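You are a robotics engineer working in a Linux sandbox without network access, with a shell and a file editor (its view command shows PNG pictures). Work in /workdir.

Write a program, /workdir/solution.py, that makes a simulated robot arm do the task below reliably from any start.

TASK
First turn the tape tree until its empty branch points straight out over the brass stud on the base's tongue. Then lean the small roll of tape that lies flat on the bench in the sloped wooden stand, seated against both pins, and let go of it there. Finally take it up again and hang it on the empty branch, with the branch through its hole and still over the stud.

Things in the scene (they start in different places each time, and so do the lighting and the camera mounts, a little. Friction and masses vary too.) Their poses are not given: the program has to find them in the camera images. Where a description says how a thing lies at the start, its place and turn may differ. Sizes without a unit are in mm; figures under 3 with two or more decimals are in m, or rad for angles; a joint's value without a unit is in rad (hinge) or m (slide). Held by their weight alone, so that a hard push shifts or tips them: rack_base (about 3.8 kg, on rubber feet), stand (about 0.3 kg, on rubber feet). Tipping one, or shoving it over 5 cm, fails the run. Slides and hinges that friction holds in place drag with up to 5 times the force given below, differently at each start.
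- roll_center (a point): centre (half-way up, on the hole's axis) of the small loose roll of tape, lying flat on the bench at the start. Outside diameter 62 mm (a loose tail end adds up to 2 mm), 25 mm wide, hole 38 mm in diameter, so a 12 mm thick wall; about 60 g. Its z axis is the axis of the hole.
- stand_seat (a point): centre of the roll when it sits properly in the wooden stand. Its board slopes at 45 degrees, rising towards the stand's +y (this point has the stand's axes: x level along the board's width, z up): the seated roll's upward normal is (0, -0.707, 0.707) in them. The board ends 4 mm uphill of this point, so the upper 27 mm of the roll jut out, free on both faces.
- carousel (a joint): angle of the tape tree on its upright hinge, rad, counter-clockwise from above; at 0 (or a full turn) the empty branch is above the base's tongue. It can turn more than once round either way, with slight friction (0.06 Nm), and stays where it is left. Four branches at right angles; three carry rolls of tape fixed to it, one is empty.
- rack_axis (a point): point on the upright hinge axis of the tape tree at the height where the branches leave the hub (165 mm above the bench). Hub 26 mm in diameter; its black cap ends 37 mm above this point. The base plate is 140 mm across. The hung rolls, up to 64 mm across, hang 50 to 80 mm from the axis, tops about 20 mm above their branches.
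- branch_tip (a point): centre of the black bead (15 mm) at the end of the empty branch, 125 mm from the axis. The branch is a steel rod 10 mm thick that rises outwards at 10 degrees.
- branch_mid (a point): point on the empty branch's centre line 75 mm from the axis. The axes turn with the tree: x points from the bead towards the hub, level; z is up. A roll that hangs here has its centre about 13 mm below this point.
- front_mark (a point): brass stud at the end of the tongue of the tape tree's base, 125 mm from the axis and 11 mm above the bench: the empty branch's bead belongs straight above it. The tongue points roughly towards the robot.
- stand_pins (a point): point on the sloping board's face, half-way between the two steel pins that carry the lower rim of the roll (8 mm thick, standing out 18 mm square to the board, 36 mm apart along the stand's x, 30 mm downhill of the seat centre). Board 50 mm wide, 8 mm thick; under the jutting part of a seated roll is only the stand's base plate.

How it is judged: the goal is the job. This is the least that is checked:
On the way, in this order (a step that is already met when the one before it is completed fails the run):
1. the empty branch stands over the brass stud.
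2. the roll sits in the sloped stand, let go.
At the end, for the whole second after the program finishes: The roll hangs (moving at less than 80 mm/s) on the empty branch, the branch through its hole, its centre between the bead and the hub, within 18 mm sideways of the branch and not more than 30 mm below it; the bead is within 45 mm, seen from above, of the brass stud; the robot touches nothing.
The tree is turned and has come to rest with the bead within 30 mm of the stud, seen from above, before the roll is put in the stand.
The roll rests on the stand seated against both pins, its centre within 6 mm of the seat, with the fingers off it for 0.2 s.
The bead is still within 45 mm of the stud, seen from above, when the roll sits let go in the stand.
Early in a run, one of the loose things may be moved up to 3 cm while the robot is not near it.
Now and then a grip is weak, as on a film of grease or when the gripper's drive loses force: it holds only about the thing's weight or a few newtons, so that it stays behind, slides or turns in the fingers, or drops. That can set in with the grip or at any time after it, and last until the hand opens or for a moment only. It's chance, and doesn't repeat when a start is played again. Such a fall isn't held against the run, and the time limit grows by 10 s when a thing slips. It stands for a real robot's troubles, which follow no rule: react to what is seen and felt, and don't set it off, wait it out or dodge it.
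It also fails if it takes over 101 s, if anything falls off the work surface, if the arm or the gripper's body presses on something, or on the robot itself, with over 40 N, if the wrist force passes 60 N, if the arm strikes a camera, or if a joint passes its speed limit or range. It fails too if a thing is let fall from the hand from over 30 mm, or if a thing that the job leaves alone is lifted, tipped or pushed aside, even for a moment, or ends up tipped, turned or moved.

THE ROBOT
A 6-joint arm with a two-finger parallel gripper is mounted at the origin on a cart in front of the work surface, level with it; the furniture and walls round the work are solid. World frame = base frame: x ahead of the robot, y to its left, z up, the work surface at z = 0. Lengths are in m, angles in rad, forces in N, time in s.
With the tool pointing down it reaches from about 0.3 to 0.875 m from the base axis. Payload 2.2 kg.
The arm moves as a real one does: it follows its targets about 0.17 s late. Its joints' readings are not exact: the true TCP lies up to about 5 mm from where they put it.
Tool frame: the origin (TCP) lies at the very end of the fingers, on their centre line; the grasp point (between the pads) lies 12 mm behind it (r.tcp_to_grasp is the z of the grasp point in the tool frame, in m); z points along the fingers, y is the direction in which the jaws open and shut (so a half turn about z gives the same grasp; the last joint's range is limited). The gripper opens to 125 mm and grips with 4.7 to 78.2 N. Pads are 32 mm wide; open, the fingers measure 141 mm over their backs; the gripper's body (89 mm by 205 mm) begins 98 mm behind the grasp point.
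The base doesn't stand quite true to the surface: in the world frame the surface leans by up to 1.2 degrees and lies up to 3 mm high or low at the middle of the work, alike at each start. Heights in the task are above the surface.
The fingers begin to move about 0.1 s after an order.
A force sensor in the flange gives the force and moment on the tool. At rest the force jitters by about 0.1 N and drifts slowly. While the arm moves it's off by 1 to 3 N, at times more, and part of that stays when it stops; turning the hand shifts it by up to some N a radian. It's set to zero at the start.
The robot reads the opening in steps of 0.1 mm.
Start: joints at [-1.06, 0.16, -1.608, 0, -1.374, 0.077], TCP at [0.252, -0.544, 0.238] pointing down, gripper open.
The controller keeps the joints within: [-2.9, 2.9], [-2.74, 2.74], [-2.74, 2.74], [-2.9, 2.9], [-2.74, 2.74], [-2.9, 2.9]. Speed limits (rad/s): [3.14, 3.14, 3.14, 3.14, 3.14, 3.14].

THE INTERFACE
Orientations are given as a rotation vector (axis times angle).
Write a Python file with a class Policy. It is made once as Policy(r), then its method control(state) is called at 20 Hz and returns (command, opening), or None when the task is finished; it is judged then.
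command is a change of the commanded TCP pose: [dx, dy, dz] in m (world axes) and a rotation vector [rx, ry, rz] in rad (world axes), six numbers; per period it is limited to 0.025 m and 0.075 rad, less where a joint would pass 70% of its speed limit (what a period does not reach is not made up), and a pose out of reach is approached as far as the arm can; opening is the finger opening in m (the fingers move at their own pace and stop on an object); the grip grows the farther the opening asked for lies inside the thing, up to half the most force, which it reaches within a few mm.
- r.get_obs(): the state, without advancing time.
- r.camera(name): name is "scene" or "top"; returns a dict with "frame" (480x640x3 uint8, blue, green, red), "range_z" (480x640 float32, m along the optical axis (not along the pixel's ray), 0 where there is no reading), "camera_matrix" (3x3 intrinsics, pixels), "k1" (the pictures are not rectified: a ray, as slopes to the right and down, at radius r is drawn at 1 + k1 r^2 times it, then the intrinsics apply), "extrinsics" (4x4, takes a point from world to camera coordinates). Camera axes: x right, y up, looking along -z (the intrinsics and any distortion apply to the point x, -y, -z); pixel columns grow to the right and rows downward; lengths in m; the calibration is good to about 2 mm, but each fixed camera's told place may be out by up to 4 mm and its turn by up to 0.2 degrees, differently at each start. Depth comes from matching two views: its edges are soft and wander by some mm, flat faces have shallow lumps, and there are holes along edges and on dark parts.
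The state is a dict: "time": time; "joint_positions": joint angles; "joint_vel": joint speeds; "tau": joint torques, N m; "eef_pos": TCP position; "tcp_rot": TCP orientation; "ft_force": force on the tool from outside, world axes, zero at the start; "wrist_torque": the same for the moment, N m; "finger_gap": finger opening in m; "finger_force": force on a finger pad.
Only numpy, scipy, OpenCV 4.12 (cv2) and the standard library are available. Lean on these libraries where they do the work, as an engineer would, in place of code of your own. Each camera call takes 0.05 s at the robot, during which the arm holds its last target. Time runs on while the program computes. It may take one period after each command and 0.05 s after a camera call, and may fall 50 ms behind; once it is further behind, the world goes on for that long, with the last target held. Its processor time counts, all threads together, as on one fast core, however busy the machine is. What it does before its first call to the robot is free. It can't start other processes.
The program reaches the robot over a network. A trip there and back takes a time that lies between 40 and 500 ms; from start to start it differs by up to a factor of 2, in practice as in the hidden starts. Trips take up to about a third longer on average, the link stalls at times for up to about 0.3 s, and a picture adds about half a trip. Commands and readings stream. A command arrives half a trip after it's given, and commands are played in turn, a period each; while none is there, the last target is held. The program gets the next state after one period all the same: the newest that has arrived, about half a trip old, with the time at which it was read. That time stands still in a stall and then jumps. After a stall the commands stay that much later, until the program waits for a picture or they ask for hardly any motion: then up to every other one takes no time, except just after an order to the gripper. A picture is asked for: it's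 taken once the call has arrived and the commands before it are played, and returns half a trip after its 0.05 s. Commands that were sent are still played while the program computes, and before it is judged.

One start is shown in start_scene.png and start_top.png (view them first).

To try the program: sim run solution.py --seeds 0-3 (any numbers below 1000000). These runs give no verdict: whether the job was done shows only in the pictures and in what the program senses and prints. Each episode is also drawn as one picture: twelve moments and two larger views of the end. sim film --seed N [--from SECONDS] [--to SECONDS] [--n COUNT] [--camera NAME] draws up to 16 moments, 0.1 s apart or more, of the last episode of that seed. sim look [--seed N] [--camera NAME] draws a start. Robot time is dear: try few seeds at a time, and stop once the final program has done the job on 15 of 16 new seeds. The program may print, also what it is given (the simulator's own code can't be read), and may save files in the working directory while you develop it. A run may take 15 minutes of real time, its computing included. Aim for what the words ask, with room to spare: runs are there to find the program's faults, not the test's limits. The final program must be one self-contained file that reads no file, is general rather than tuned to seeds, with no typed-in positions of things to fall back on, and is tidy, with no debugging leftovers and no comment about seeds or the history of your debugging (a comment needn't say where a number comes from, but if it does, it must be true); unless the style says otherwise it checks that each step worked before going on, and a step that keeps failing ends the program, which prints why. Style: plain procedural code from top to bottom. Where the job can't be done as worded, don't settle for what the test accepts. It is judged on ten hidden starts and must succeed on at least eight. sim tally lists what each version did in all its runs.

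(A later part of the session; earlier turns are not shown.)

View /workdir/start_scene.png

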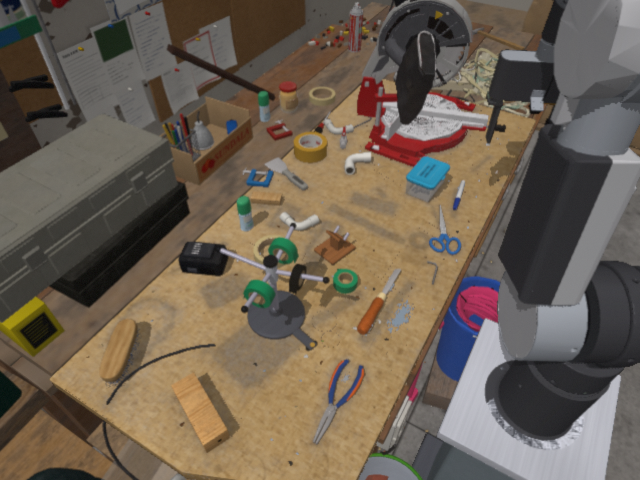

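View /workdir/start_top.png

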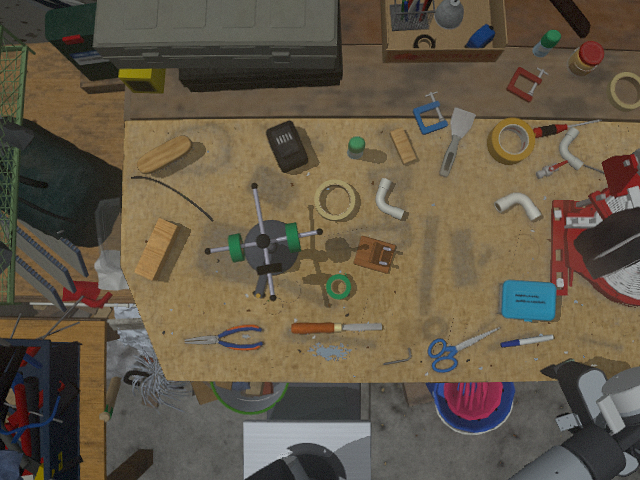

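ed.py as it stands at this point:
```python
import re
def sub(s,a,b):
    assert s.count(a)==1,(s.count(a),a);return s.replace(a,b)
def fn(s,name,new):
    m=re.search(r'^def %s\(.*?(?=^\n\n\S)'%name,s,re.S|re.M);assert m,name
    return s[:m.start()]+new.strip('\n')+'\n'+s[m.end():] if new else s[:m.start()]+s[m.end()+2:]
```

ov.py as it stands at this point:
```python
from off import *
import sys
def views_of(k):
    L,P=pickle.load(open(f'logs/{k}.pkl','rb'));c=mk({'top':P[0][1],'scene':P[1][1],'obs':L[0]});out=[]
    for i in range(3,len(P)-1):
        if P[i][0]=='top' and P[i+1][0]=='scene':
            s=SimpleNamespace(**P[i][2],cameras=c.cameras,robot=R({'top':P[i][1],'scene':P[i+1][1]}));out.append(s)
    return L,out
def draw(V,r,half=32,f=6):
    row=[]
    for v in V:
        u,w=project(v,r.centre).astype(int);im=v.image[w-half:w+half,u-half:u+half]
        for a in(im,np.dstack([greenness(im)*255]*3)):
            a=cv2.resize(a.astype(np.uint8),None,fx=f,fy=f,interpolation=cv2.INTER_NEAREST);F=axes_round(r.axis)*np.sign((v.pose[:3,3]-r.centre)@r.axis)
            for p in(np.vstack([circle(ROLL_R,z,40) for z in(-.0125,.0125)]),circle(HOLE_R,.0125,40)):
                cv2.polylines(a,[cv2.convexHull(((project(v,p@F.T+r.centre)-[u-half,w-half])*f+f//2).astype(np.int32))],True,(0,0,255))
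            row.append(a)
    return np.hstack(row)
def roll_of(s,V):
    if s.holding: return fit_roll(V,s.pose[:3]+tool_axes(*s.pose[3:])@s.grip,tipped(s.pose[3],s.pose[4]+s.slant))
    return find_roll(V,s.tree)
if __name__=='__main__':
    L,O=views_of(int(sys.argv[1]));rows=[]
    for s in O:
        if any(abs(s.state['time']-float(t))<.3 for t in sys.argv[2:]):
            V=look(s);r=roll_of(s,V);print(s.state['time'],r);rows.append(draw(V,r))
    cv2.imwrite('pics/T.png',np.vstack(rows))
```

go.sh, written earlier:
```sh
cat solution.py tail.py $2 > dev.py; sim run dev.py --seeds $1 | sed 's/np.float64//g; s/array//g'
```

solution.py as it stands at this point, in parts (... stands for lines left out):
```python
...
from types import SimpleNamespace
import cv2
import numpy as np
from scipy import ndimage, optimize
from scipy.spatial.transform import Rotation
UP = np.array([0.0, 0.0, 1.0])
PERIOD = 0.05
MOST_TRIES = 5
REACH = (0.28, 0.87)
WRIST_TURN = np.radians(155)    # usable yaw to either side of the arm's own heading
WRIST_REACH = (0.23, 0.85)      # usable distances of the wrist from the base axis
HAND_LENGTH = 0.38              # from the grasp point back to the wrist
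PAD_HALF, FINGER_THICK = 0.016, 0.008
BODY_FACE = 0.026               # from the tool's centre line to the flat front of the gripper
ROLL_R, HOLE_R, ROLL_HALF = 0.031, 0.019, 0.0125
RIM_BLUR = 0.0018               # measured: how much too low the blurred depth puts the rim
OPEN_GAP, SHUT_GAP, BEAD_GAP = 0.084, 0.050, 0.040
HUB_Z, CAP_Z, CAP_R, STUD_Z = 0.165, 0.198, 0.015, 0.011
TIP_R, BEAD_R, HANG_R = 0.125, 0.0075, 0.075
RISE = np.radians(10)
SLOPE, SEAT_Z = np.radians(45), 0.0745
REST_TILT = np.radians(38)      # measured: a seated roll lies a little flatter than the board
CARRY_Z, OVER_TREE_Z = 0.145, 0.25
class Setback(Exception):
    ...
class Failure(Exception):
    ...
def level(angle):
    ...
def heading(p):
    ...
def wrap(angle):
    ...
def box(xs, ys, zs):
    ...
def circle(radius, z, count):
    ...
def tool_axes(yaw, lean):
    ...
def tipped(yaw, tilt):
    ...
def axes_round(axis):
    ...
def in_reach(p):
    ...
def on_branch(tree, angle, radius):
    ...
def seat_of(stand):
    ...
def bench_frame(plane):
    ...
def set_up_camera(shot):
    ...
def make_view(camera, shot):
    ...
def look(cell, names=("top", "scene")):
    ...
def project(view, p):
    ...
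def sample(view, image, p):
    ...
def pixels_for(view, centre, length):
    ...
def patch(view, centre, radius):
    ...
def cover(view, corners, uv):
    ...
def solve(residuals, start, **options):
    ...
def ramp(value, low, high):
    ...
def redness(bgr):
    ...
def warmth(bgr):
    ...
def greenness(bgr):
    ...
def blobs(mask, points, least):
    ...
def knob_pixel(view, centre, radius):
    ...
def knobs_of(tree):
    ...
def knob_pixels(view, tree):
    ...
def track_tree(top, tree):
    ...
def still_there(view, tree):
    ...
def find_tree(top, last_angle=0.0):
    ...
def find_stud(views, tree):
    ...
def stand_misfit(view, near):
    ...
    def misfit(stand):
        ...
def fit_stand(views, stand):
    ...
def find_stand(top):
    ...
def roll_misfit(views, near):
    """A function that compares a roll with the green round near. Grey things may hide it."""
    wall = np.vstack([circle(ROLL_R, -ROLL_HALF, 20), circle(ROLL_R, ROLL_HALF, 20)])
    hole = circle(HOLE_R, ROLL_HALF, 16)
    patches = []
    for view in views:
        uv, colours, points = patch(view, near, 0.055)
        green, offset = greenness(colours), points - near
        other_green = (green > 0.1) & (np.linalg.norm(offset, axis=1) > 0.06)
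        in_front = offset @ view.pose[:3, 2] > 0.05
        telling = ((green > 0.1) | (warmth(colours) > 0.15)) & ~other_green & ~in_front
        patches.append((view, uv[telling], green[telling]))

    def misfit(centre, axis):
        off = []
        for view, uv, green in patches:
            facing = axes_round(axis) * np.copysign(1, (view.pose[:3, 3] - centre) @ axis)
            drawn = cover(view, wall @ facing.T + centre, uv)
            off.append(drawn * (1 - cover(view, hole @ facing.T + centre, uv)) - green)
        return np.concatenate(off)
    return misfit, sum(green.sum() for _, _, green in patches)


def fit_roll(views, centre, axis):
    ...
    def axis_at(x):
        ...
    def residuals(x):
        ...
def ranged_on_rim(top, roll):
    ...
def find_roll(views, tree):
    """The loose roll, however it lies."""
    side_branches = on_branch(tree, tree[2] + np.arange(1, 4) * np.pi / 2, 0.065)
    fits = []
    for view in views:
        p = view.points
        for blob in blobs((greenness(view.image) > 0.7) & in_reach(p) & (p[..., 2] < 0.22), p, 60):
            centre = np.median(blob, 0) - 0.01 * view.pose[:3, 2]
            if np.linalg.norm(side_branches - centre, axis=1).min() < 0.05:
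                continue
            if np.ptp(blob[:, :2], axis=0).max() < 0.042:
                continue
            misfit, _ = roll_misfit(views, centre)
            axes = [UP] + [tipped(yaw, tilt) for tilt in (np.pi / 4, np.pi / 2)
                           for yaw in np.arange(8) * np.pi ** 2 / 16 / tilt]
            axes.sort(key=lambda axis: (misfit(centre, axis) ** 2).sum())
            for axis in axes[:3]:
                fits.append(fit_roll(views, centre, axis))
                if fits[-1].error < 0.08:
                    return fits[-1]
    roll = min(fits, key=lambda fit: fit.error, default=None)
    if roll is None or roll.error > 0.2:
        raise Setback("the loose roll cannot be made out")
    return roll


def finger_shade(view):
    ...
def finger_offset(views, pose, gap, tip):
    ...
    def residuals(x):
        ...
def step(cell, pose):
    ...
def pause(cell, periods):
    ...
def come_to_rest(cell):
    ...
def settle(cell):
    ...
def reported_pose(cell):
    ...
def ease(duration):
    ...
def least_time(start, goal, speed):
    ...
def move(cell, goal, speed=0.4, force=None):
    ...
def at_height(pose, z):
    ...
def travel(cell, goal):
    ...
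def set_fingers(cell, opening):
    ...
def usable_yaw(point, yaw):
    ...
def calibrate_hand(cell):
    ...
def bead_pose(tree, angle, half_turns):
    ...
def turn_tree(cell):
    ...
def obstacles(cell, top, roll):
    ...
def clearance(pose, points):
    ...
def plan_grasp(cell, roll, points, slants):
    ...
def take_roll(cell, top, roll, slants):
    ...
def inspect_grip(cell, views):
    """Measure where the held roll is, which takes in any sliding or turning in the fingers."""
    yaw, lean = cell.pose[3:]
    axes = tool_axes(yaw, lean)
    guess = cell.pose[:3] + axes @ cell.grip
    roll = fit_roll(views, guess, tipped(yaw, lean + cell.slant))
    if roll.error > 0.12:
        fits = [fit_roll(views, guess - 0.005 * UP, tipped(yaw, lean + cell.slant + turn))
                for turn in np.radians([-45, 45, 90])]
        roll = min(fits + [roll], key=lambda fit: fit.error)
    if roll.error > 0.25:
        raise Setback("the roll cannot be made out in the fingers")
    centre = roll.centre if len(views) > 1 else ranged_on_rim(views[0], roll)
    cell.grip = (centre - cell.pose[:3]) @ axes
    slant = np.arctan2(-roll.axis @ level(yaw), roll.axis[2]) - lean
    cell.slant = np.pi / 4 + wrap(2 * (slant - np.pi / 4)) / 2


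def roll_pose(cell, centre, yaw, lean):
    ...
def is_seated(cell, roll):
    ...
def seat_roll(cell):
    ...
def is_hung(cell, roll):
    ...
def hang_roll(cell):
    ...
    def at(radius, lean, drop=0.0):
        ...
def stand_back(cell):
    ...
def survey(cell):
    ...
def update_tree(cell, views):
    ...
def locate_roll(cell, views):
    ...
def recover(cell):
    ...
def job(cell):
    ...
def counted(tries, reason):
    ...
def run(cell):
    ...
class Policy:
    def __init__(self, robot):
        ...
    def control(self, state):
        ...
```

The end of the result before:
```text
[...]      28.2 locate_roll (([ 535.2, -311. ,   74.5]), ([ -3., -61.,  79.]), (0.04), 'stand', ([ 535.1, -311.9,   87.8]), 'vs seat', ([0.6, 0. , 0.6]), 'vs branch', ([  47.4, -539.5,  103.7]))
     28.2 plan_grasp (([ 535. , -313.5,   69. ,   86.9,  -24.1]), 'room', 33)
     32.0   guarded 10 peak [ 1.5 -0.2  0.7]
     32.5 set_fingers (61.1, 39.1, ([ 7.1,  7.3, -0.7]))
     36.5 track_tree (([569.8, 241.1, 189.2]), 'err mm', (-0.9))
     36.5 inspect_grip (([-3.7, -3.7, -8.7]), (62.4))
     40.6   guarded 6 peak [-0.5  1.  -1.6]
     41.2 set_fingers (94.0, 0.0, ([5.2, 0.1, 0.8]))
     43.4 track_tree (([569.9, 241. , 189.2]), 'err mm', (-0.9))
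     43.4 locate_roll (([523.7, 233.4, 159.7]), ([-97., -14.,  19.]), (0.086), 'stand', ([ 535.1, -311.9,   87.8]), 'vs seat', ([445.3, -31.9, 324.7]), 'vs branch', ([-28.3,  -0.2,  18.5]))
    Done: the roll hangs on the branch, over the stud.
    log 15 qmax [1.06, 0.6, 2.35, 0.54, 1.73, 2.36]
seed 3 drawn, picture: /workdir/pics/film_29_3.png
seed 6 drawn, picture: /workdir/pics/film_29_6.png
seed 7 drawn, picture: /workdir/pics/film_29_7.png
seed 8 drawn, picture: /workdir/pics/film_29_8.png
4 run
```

```bash
cd /workdir; sim film --seed 6 --from 39 --to 44.7 --n 12 --camera top
```

```text
picture: /workdir/pics/part_0_6.png
```

View /workdir/pics/part_0_6.png

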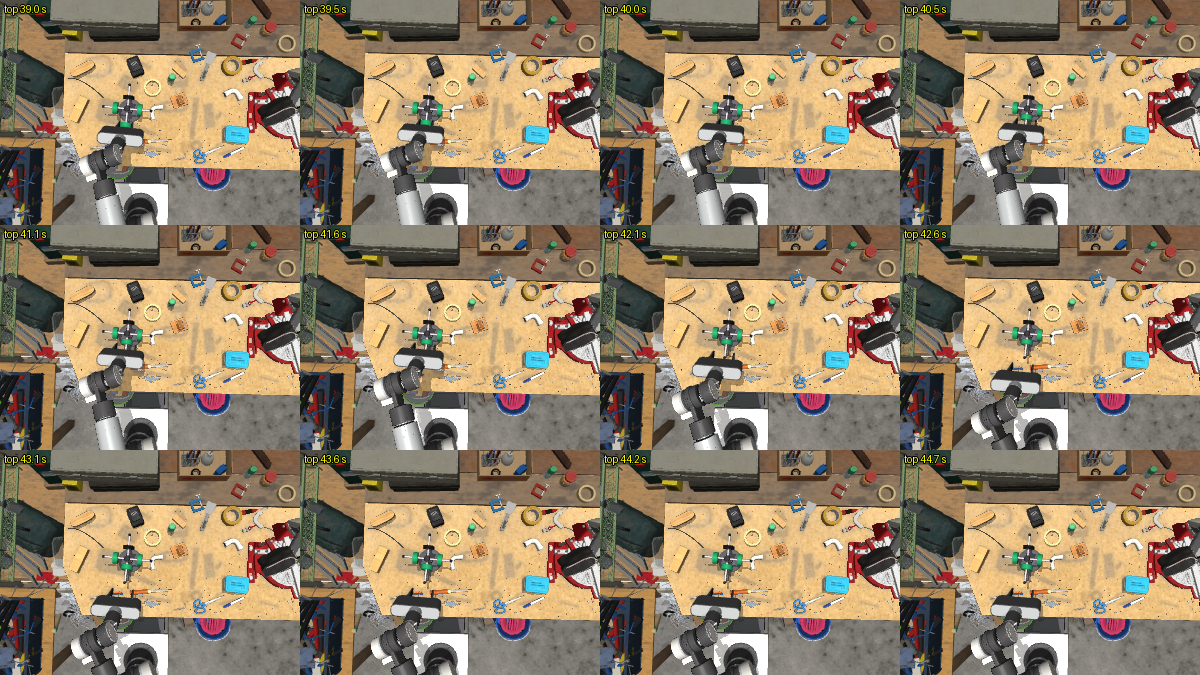

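```bash
cd /workdir; cat > e7.py <<'E'
from ed import *
s=open('solution.py').read()
s=sub(s,'''    side_branches = on_branch(tree, tree[2] + np.arange(1, 4) * np.pi / 2, 0.065)
''','')
s=sub(s,'''        p = view.points
        for blob in blobs((greenness(view.image) > 0.7) & in_reach(p) & (p[..., 2] < 0.22), p, 60):
''','''        green = (greenness(view.image) > 0.7) & in_reach(view.points) & (view.points[..., 2] < 0.22)
        p = (view.points[green] - np.append(tree[:2], 0)) @ tool_axes(tree[2], 0)
        fixed = (abs(p[:, :2]).max(1) < 0.11) & (-p[:, 2] > 0.1) & (abs(p[:, 1]) > p[:, 0])
        green[green] = ~fixed
        for blob in blobs(green, view.points, 60):
''')
s=sub(s,'''            if np.linalg.norm(side_branches - centre, axis=1).min() < 0.05:
                continue
''','')
s=sub(s,"axis=1) > 0.06)\n        in_front","axis=1) > 0.048)\n        in_front")
s=sub(s,'''            axes = [UP] + [tipped(yaw, tilt) for tilt in (np.pi / 4, np.pi / 2)
                           for yaw in np.arange(8) * np.pi ** 2 / 16 / tilt]
''','''            axes = [UP] + [tipped(yaw, np.pi / 4) for yaw in np.arange(8) * np.pi / 4]
            axes += [level(yaw) for yaw in np.arange(8) * np.pi / 8]
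''')
s=sub(s,"if fits[-1].error < 0.08:","if fits[-1].error < 0.1:")
s=sub(s,"roll.error > 0.2:\n        raise Setback(\"the loose","roll.error > 0.25:\n        raise Setback(\"the loose")
open('solution.py','w').write(s)
E
python3 e7.py
cat > o6.py <<'E'
from ov import *
for k in sys.argv[1:]:
    L,O=views_of(int(k))
    for s in O:
        if not s.holding and s.state['time']>12:
            V=look(s);t=time.time()
            try:r=locate_roll(s,V);print(k,round(s.state['time']),r.centre,r.axis,round(r.error,3),is_seated(s,r),is_hung(s,r),round(time.time()-t,2))
            except Setback as e:print(k,round(s.state['time']),e)
E
OMP_NUM_THREADS=1 python3 o6.py 12 13 14 15 | awk 'NR%1==0'
cat > drop.py <<'E'
_P1=Policy
class Policy(_P1):
    left=None
    def control(s,st):
        o=_P1.control(s,st);c=s.cell
        if o is None:return o
        if s.left is None and c.holding and (WHEN): s.left=6;print(_t(),'INJECTED DROP at',c.pose*[1e3,1e3,1e3,57,57])
        if s.left: s.left-=1;return o[0],.07
        return o
E
sed 's/WHEN/not c.for_hanging and c.pose[4]>.1/' drop.py > d1.py; sed 's/WHEN/c.for_hanging and c.pose[3]<1.0 and c.pose[2]>.16/' drop.py > d2.py; sed 's/WHEN/c.for_hanging and c.pose[4]>.28/' drop.py > d3.py
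(bash go.sh 9-10 d1.py;  bash go.sh 11-12 d2.py; bash go.sh 13-14 d3.py) | grep -v 'track_tree\|guarded\|set_fingers\|miss 4' | cut -c1-150
```

```text
12 14 [ 0.4878 -0.1156  0.0125] [0. 0. 1.] 0.048 False False 0.08
12 27 [ 0.6485 -0.2192  0.0746] [ 0.2201 -0.5774  0.7863] 0.038 True False 0.11
12 43 [0.5349 0.0782 0.1592] [ 0.9827 -0.0669 -0.1726] 0.04 False True 0.07
13 16 [ 0.4325 -0.0932  0.0125] [0. 0. 1.] 0.051 False False 0.06
13 29 [ 0.5429 -0.2614  0.0747] [-0.2192 -0.5674  0.7937] 0.039 True False 0.08
13 44 [0.4688 0.1859 0.1646] [ 0.9857  0.0478 -0.1617] 0.031 False True 0.16
14 15 [ 0.5596 -0.1681  0.0125] [0. 0. 1.] 0.057 False False 0.07
14 28 [ 0.4342 -0.1589  0.0737] [ 0.0704 -0.6002  0.7967] 0.066 True False 0.08
14 44 [0.5478 0.1931 0.1615] [-0.9689  0.1748  0.1751] 0.079 False True 0.3
15 15 [ 0.4087 -0.1066  0.0125] [0. 0. 1.] 0.058 False False 0.05
15 28 [ 0.5351 -0.311   0.0743] [ 0.029   0.6152 -0.7879] 0.04 True False 0.14
15 43 [0.5238 0.2333 0.1597] [ 0.9718  0.1414 -0.1889] 0.046 False True 0.08
seed 9: ran (56.46 s, 0.47 s of it while the program computed)
  peaks (forces smoothed over 0.04 s; joint_speed as a share of its limit): {'wrist_N': 2.69, 'joint_speed': 0.55}
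  printed:
      5.0 calibrate_hand [ 7.8  1.8 -3.1]
     14.1 locate_roll (([ 509.7, -171.2,   12.5]), ([  0.,   0., 100.]), (0.061), 'stand', ([ 607.9, -319. ,   91.6]), 'vs seat', ([ 62.6, -94.1, 150.
     14.1 plan_grasp (([ 509.7, -169.6,   22.1,   90. ,  -10. ]), 'room', 83)
     21.4 INJECTED DROP at [ 555.  -238.5  145.    90.3    8.4]
    Setback at 22.1 s: the roll slipped out of the fingers.
     25.8 locate_roll (([ 556.9, -190.6,   12.5]), ([  0.,   0., 100.]), (0.055), 'stand', ([ 607.9, -319. ,   91.7]), 'vs seat', ([ 48. , -47.2, 135.
     25.8 plan_grasp (([ 556.9, -188.9,   22.1,   90. ,  -10. ]), 'room', 44)
     34.5 inspect_grip (([ 0.6,  1. , 10.5]), (10.1))
     39.1 locate_roll (([ 608.8, -321. ,   71.7]), ([  5., -65.,  76.]), (0.047), 'stand', ([ 608.5, -321. ,   92.9]), 'vs seat', ([-2. ,  0.3,  2. ])
     39.1 plan_grasp (([ 609. , -323.1,   66.1,   94. ,  -21.3]), 'room', 52)
     47.5 inspect_grip (([ -2.4,  -5.3, -10.9]), (59.0))
     54.5 locate_roll (([499.8, 180.3, 164.5]), ([ 98.,  16., -16.]), (0.062), 'stand', ([ 608.5, -321. ,   92.9]), 'vs seat', ([421.6, -83.2, 294.3])
    Done: the roll hangs on the branch, over the stud.
    log 16 qmax [1.08, 0.78, 2.47, 0.46, 1.78, 2.34]
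seed 10: ran (63.0 s, 0.42 s of it while the program computed)
  peaks (forces smoothed over 0.04 s; joint_speed as a share of its limit): {'wrist_N': 3.09, 'joint_speed': 0.63}
  printed:
      5.4 calibrate_hand [2.9 3.  0.4]
     17.7 locate_roll (([ 415.9, -142.7,   12.5]), ([  0.,   0., 100.]), (0.045), 'stand', ([ 464. , -356.3,  104.9]), 'vs seat', ([110.8,   8.5, 198.
     17.7 plan_grasp (([ 417.5, -143.1,   22.1,  -15. ,  -10. ]), 'room', 31)
     26.7 INJECTED DROP at [ 431.  -226.7  145.    34.2    6.4]
    Setback at 27.5 s: the roll slipped out of the fingers.
     31.1 locate_roll (([ 433.5, -211.8,   12.5]), ([  0.,   0., 100.]), (0.048), 'stand', ([ 450.2, -346. ,  105. ]), 'vs seat', ([ 50.9,  18.6, 138.
     31.1 plan_grasp (([ 433.1, -210.2,   22.1,  105. ,  -10. ]), 'room', 48)
     40.4 inspect_grip (([ 0.7,  0.5, 12. ]), (10.8))
     45.1 locate_roll (([ 449.3, -345.5,   73. ]), ([ 18., -62.,  76.]), (0.073), 'stand', ([ 450. , -346.3,  105.1]), 'vs seat', ([-0.4, -0.5,  1.7])
     45.1 plan_grasp (([ 450. , -347.6,   67.5,  106.5,  -21.8]), 'room', 56)
     54.0 inspect_grip (([-3.2, -2.4, -8.6]), (58.0))
     61.1 locate_roll (([512.1, 199.2, 158.2]), ([-96.,  24.,  17.]), (0.061), 'stand', ([ 450. , -346.3,  105.1]), 'vs seat', ([420.1, 202.2, 301.7])
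    Done: the roll hangs on the branch, over the stud.
    log 17 qmax [1.07, 0.62, 2.35, 0.46, 1.76, 2.66]
seed 9 drawn, picture: /workdir/pics/film_31_9.png
seed 10 drawn, picture: /workdir/pics/film_31_10.png
2 run
seed 11: ran (74.11 s, 0.96 s of it while the program computed)
  peaks (forces smoothed over 0.04 s; joint_speed as a share of its limit): {'wrist_N': 4.01, 'joint_speed': 0.6}
  printed:
      5.2 calibrate_hand [-2.3 -0.5 -2.1]
     16.7 locate_roll (([ 465.7, -185.8,   12.5]), ([  0.,   0., 100.]), (0.041), 'stand', ([ 466.1, -361.8,   75.3]), 'vs seat', ([ 76.5, -45.2, 164.
     16.7 plan_grasp (([ 466.2, -184.1,   22.1,   75. ,  -10. ]), 'room', 100)
     25.4 inspect_grip (([2.7, 0.2, 7.6]), (9.9))
     30.1 locate_roll (([ 466.6, -360.5,   74.4]), ([-15., -61.,  78.]), (0.036), 'stand', ([ 466.2, -362. ,   75.5]), 'vs seat', ([1. , 0.1, 1.2]), '
     30.1 plan_grasp (([ 466.1, -362.8,   68.8,   76.4,  -23. ]), 'room', 58)
     36.1 INJECTED DROP at [ 410.2 -197.3  163.1   56.8  -13.5]
    Setback at 36.8 s: the roll slipped out of the fingers.
     39.9 locate_roll (([432.4, -17.4,  12.5]), ([  0.,   0., 100.]), (0.035), 'stand', ([ 466.2, -362. ,   75.5]), 'vs seat', ([ 186.1, -119.1,  273.
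     39.9 plan_grasp (([432.4, -17.4,  19.5,   0. ,   0. ]), 'room', 27)
     51.2 inspect_grip (([4.5, 0.7, 5.8]), (1.0))
     55.9 locate_roll (([ 467. , -360.6,   74.8]), ([-16., -61.,  78.]), (0.05), 'stand', ([ 466. , -362.1,   75.6]), 'vs seat', ([1.4, 0.5, 1. ]), 'v
     55.9 plan_grasp (([ 466.4, -362.8,   69.3,   75.8,  -22.9]), 'room', 27)
     64.6 inspect_grip (([-4.6, -1.8, -8.3]), (60.9))
     71.8 locate_roll (([504.2, 128.5, 160.2]), ([-93.,  33.,  18.]), (0.101), 'stand', ([ 466. , -362.1,   75.6]), 'vs seat', ([403.3, -85.3, 282. ])
    Done: the roll hangs on the branch, over the stud.
    log 18 qmax [1.06, 0.65, 2.38, 0.51, 1.76, 2.53]
seed 12: ran (79.13 s, 0.51 s of it while the program computed)
  peaks (forces smoothed over 0.04 s; joint_speed as a share of its limit): {'wrist_N': 3.52, 'joint_speed': 0.6}
  printed:
      5.1 calibrate_hand [ 2.1  4.8 -2.1]
     15.0 locate_roll (([578.8,  11. ,  12.5]), ([  0.,   0., 100.]), (0.053), 'stand', ([ 483.7, -363.4,   55.1]), 'vs seat', ([ 211.7, -136.3,  299.
     15.0 plan_grasp (([580.3,  11.8,  22.1,  30. , -10. ]), 'room', 21)
     23.2 inspect_grip (([2.9, 0.4, 6.7]), (10.7))
     27.9 locate_roll (([ 484.2, -363.1,   74. ]), ([-34., -51.,  79.]), (0.034), 'stand', ([ 483.6, -363.6,   55.2]), 'vs seat', ([0.2, 0.1, 0.9]), '
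     27.9 plan_grasp (([ 482.8, -365.1,   68.5,   56.3,  -24.3]), 'room', 13)
     33.7 INJECTED DROP at [ 484.4 -207.4  161.1   43.7  -15.4]
    Setback at 34.4 s: the roll slipped out of the fingers.
     37.8 locate_roll (([562.6, -17.8,  12.5]), ([  0.,   0., 100.]), (0.044), 'stand', ([ 483.6, -363.6,   55.2]), 'vs seat', ([ 188.8, -132.8,  276.
     37.8 plan_grasp (([563.5, -16.4,  22.1,  60. , -10. ]), 'room', 26)
    Setback at 44.1 s: the roll slipped out of the fingers.
     48.0 locate_roll (([558.5, -19. ,  12.5]), ([  0.,   0., 100.]), (0.044), 'stand', ([ 483.6, -363.4,   55.1]), 'vs seat', ([ 186.2, -135.5,  273.
     48.0 plan_grasp (([559.3, -17.6,  22.1,  60. , -10. ]), 'room', 29)
     56.8 inspect_grip (([2.4, 0.5, 7.5]), (11.0))
     61.4 locate_roll (([ 483.9, -363.3,   73.7]), ([-33., -52.,  79.]), (0.043), 'stand', ([ 483.5, -363.6,   55.1]), 'vs seat', ([-0.2,  0.1,  0.9])
     61.4 plan_grasp (([ 482.6, -365.3,   68.2,   57.6,  -24.1]), 'room', 23)
     69.9 inspect_grip (([-3.2, -2.6, -7.8]), (59.4))
     77.2 locate_roll (([638.5, 176.2, 163.7]), ([-96.,  20.,  18.]), (0.048), 'stand', ([ 483.5, -363.6,   55.1]), 'vs seat', ([ 438.8, -181.9,  312.
    Done: the roll hangs on the branch, over the stud.
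    log 19 qmax [1.08, 0.61, 2.1, 0.52, 1.77, 2.45]
seed 11 drawn, picture: /workdir/pics/film_33_11.png
seed 12 drawn, picture: /workdir/pics/film_33_12.png
2 run
seed 13: ran (73.82 s, 0.62 s of it while the program computed)
  peaks (forces smoothed over 0.04 s; joint_speed as a share of its limit): {'wrist_N': 3.35, 'joint_speed': 0.61}
  printed:
      5.0 calibrate_hand [ 4.4  0.4 -0.1]
     14.9 locate_roll (([534. ,  -7.6,  12.5]), ([  0.,   0., 100.]), (0.048), 'stand', ([ 495.2, -382.4,   73. ]), 'vs seat', ([217.6, -72.8, 305.3])
     14.9 plan_grasp (([534.4,  -5.9,  22.1,  75. , -10. ]), 'room', 55)
     23.9 inspect_grip (([0.9, 0.3, 9.9]), (10.1))
     28.6 locate_roll (([ 510. , -401.8,   71.5]), ([-13., -66.,  74.]), (0.07), 'stand', ([ 509.5, -402.7,   73.1]), 'vs seat', ([-1.4,  0.2,  2.9]),
     28.6 plan_grasp (([ 509.6, -403.8,   65.9,   78.7,  -19.5]), 'room', 25)
     36.4 INJECTED DROP at [502.4 243.2 189.3  -4.6  16.2]
    Setback at 37.1 s: the roll slipped out of the fingers.
     41.5 locate_roll (([439.2, 319.7,  12.5]), ([  0.,   0., 100.]), (0.042), 'stand', ([ 509.5, -402.7,   73.1]), 'vs seat', ([ 430.4, -277.5,  518.
     41.5 plan_grasp (([440.1, 321.2,  22.1,  60. , -10. ]), 'room', 21)
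     51.7 inspect_grip (([1.9, 0.3, 9.7]), (10.8))
     56.3 locate_roll (([ 510. , -401.4,   72.7]), ([-13., -68.,  72.]), (0.078), 'stand', ([ 509.4, -402.7,   72.8]), 'vs seat', ([-0.2,  0.2,  2.4])
     56.3 plan_grasp (([ 509.7, -403.2,   67. ,   79.1,  -18.4]), 'room', 29)
     64.8 inspect_grip (([-5.3, -2.8, -8.7]), (54.6))
     71.9 locate_roll (([605.4, 241.1, 164. ]), ([ 97., -15., -18.]), (0.063), 'stand', ([ 509.4, -402.7,   72.8]), 'vs seat', ([518.3, -98.5, 391.7])
    Done: the roll hangs on the branch, over the stud.
    log 20 qmax [1.07, 0.65, 2.24, 0.47, 1.79, 2.44]
seed 14: ran (77.89 s, 0.34 s of it while the program computed)
  peaks (forces smoothed over 0.04 s; joint_speed as a share of its limit): {'wrist_N': 3.3, 'joint_speed': 0.65}
  printed:
      5.0 calibrate_hand [1.  4.8 3.6]
     17.8 locate_roll (([578.8, -24.6,  12.5]), ([  0.,   0., 100.]), (0.046), 'stand', ([ 593.8, -197.4,  102.7]), 'vs seat', ([ 77.7,  23.2, 165.4])
     17.8 plan_grasp (([ 571.4,  -37.5,   27.4, -120. ,  -45. ]), 'room', 17)
     30.8 inspect_grip (([-3.5,  0.7, 22.8]), (44.7))
     35.7 locate_roll (([ 578.7, -191.8,   73.5]), ([ 17., -61.,  77.]), (0.058), 'stand', ([ 579.2, -192.5,  102.9]), 'vs seat', ([-0.2, -0.3,  1.3])
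     35.7 plan_grasp (([ 579.3, -194. ,   67.9,  105.4,  -22.6]), 'room', 43)
     43.0 INJECTED DROP at [446.4  56.9 189.3  15.   16.5]
    Setback at 43.6 s: the roll slipped out of the fingers.
     47.3 locate_roll (([366. ,  84.1,  12.5]), ([  0.,   0., 100.]), (0.038), 'stand', ([ 579.2, -192.5,  102.9]), 'vs seat', ([ 180.4, -146.2,  268.
     47.3 plan_grasp (([366.4,  85.7,  22.1,  75. , -10. ]), 'room', 11)
     56.5 inspect_grip (([-0.1,  0.3, 10.1]), (10.7))
     61.1 locate_roll (([ 579. , -191.5,   73.8]), ([ 15., -62.,  77.]), (0.037), 'stand', ([ 579.1, -192.6,  102.9]), 'vs seat', ([0.3, 0.2, 1.3]), '
     61.1 plan_grasp (([ 579.5, -193.7,   68.3,  103.3,  -22.7]), 'room', 31)
     69.1 inspect_grip (([-7.4, -2.7, -5.3]), (60.8))
     76.1 locate_roll (([581.5,  95.7, 156.8]), ([ 97.,  18., -17.]), (0.098), 'stand', ([ 579.1, -192.6,  102.9]), 'vs seat', ([256.6,  66.6, 140.2])
    Done: the roll hangs on the branch, over the stud.
    log 21 qmax [1.07, 0.62, 2.37, 0.96, 1.73, 2.63]
seed 13 drawn, picture: /workdir/pics/film_35_13.png
seed 14 drawn, picture: /workdir/pics/film_35_14.png
2 run
```

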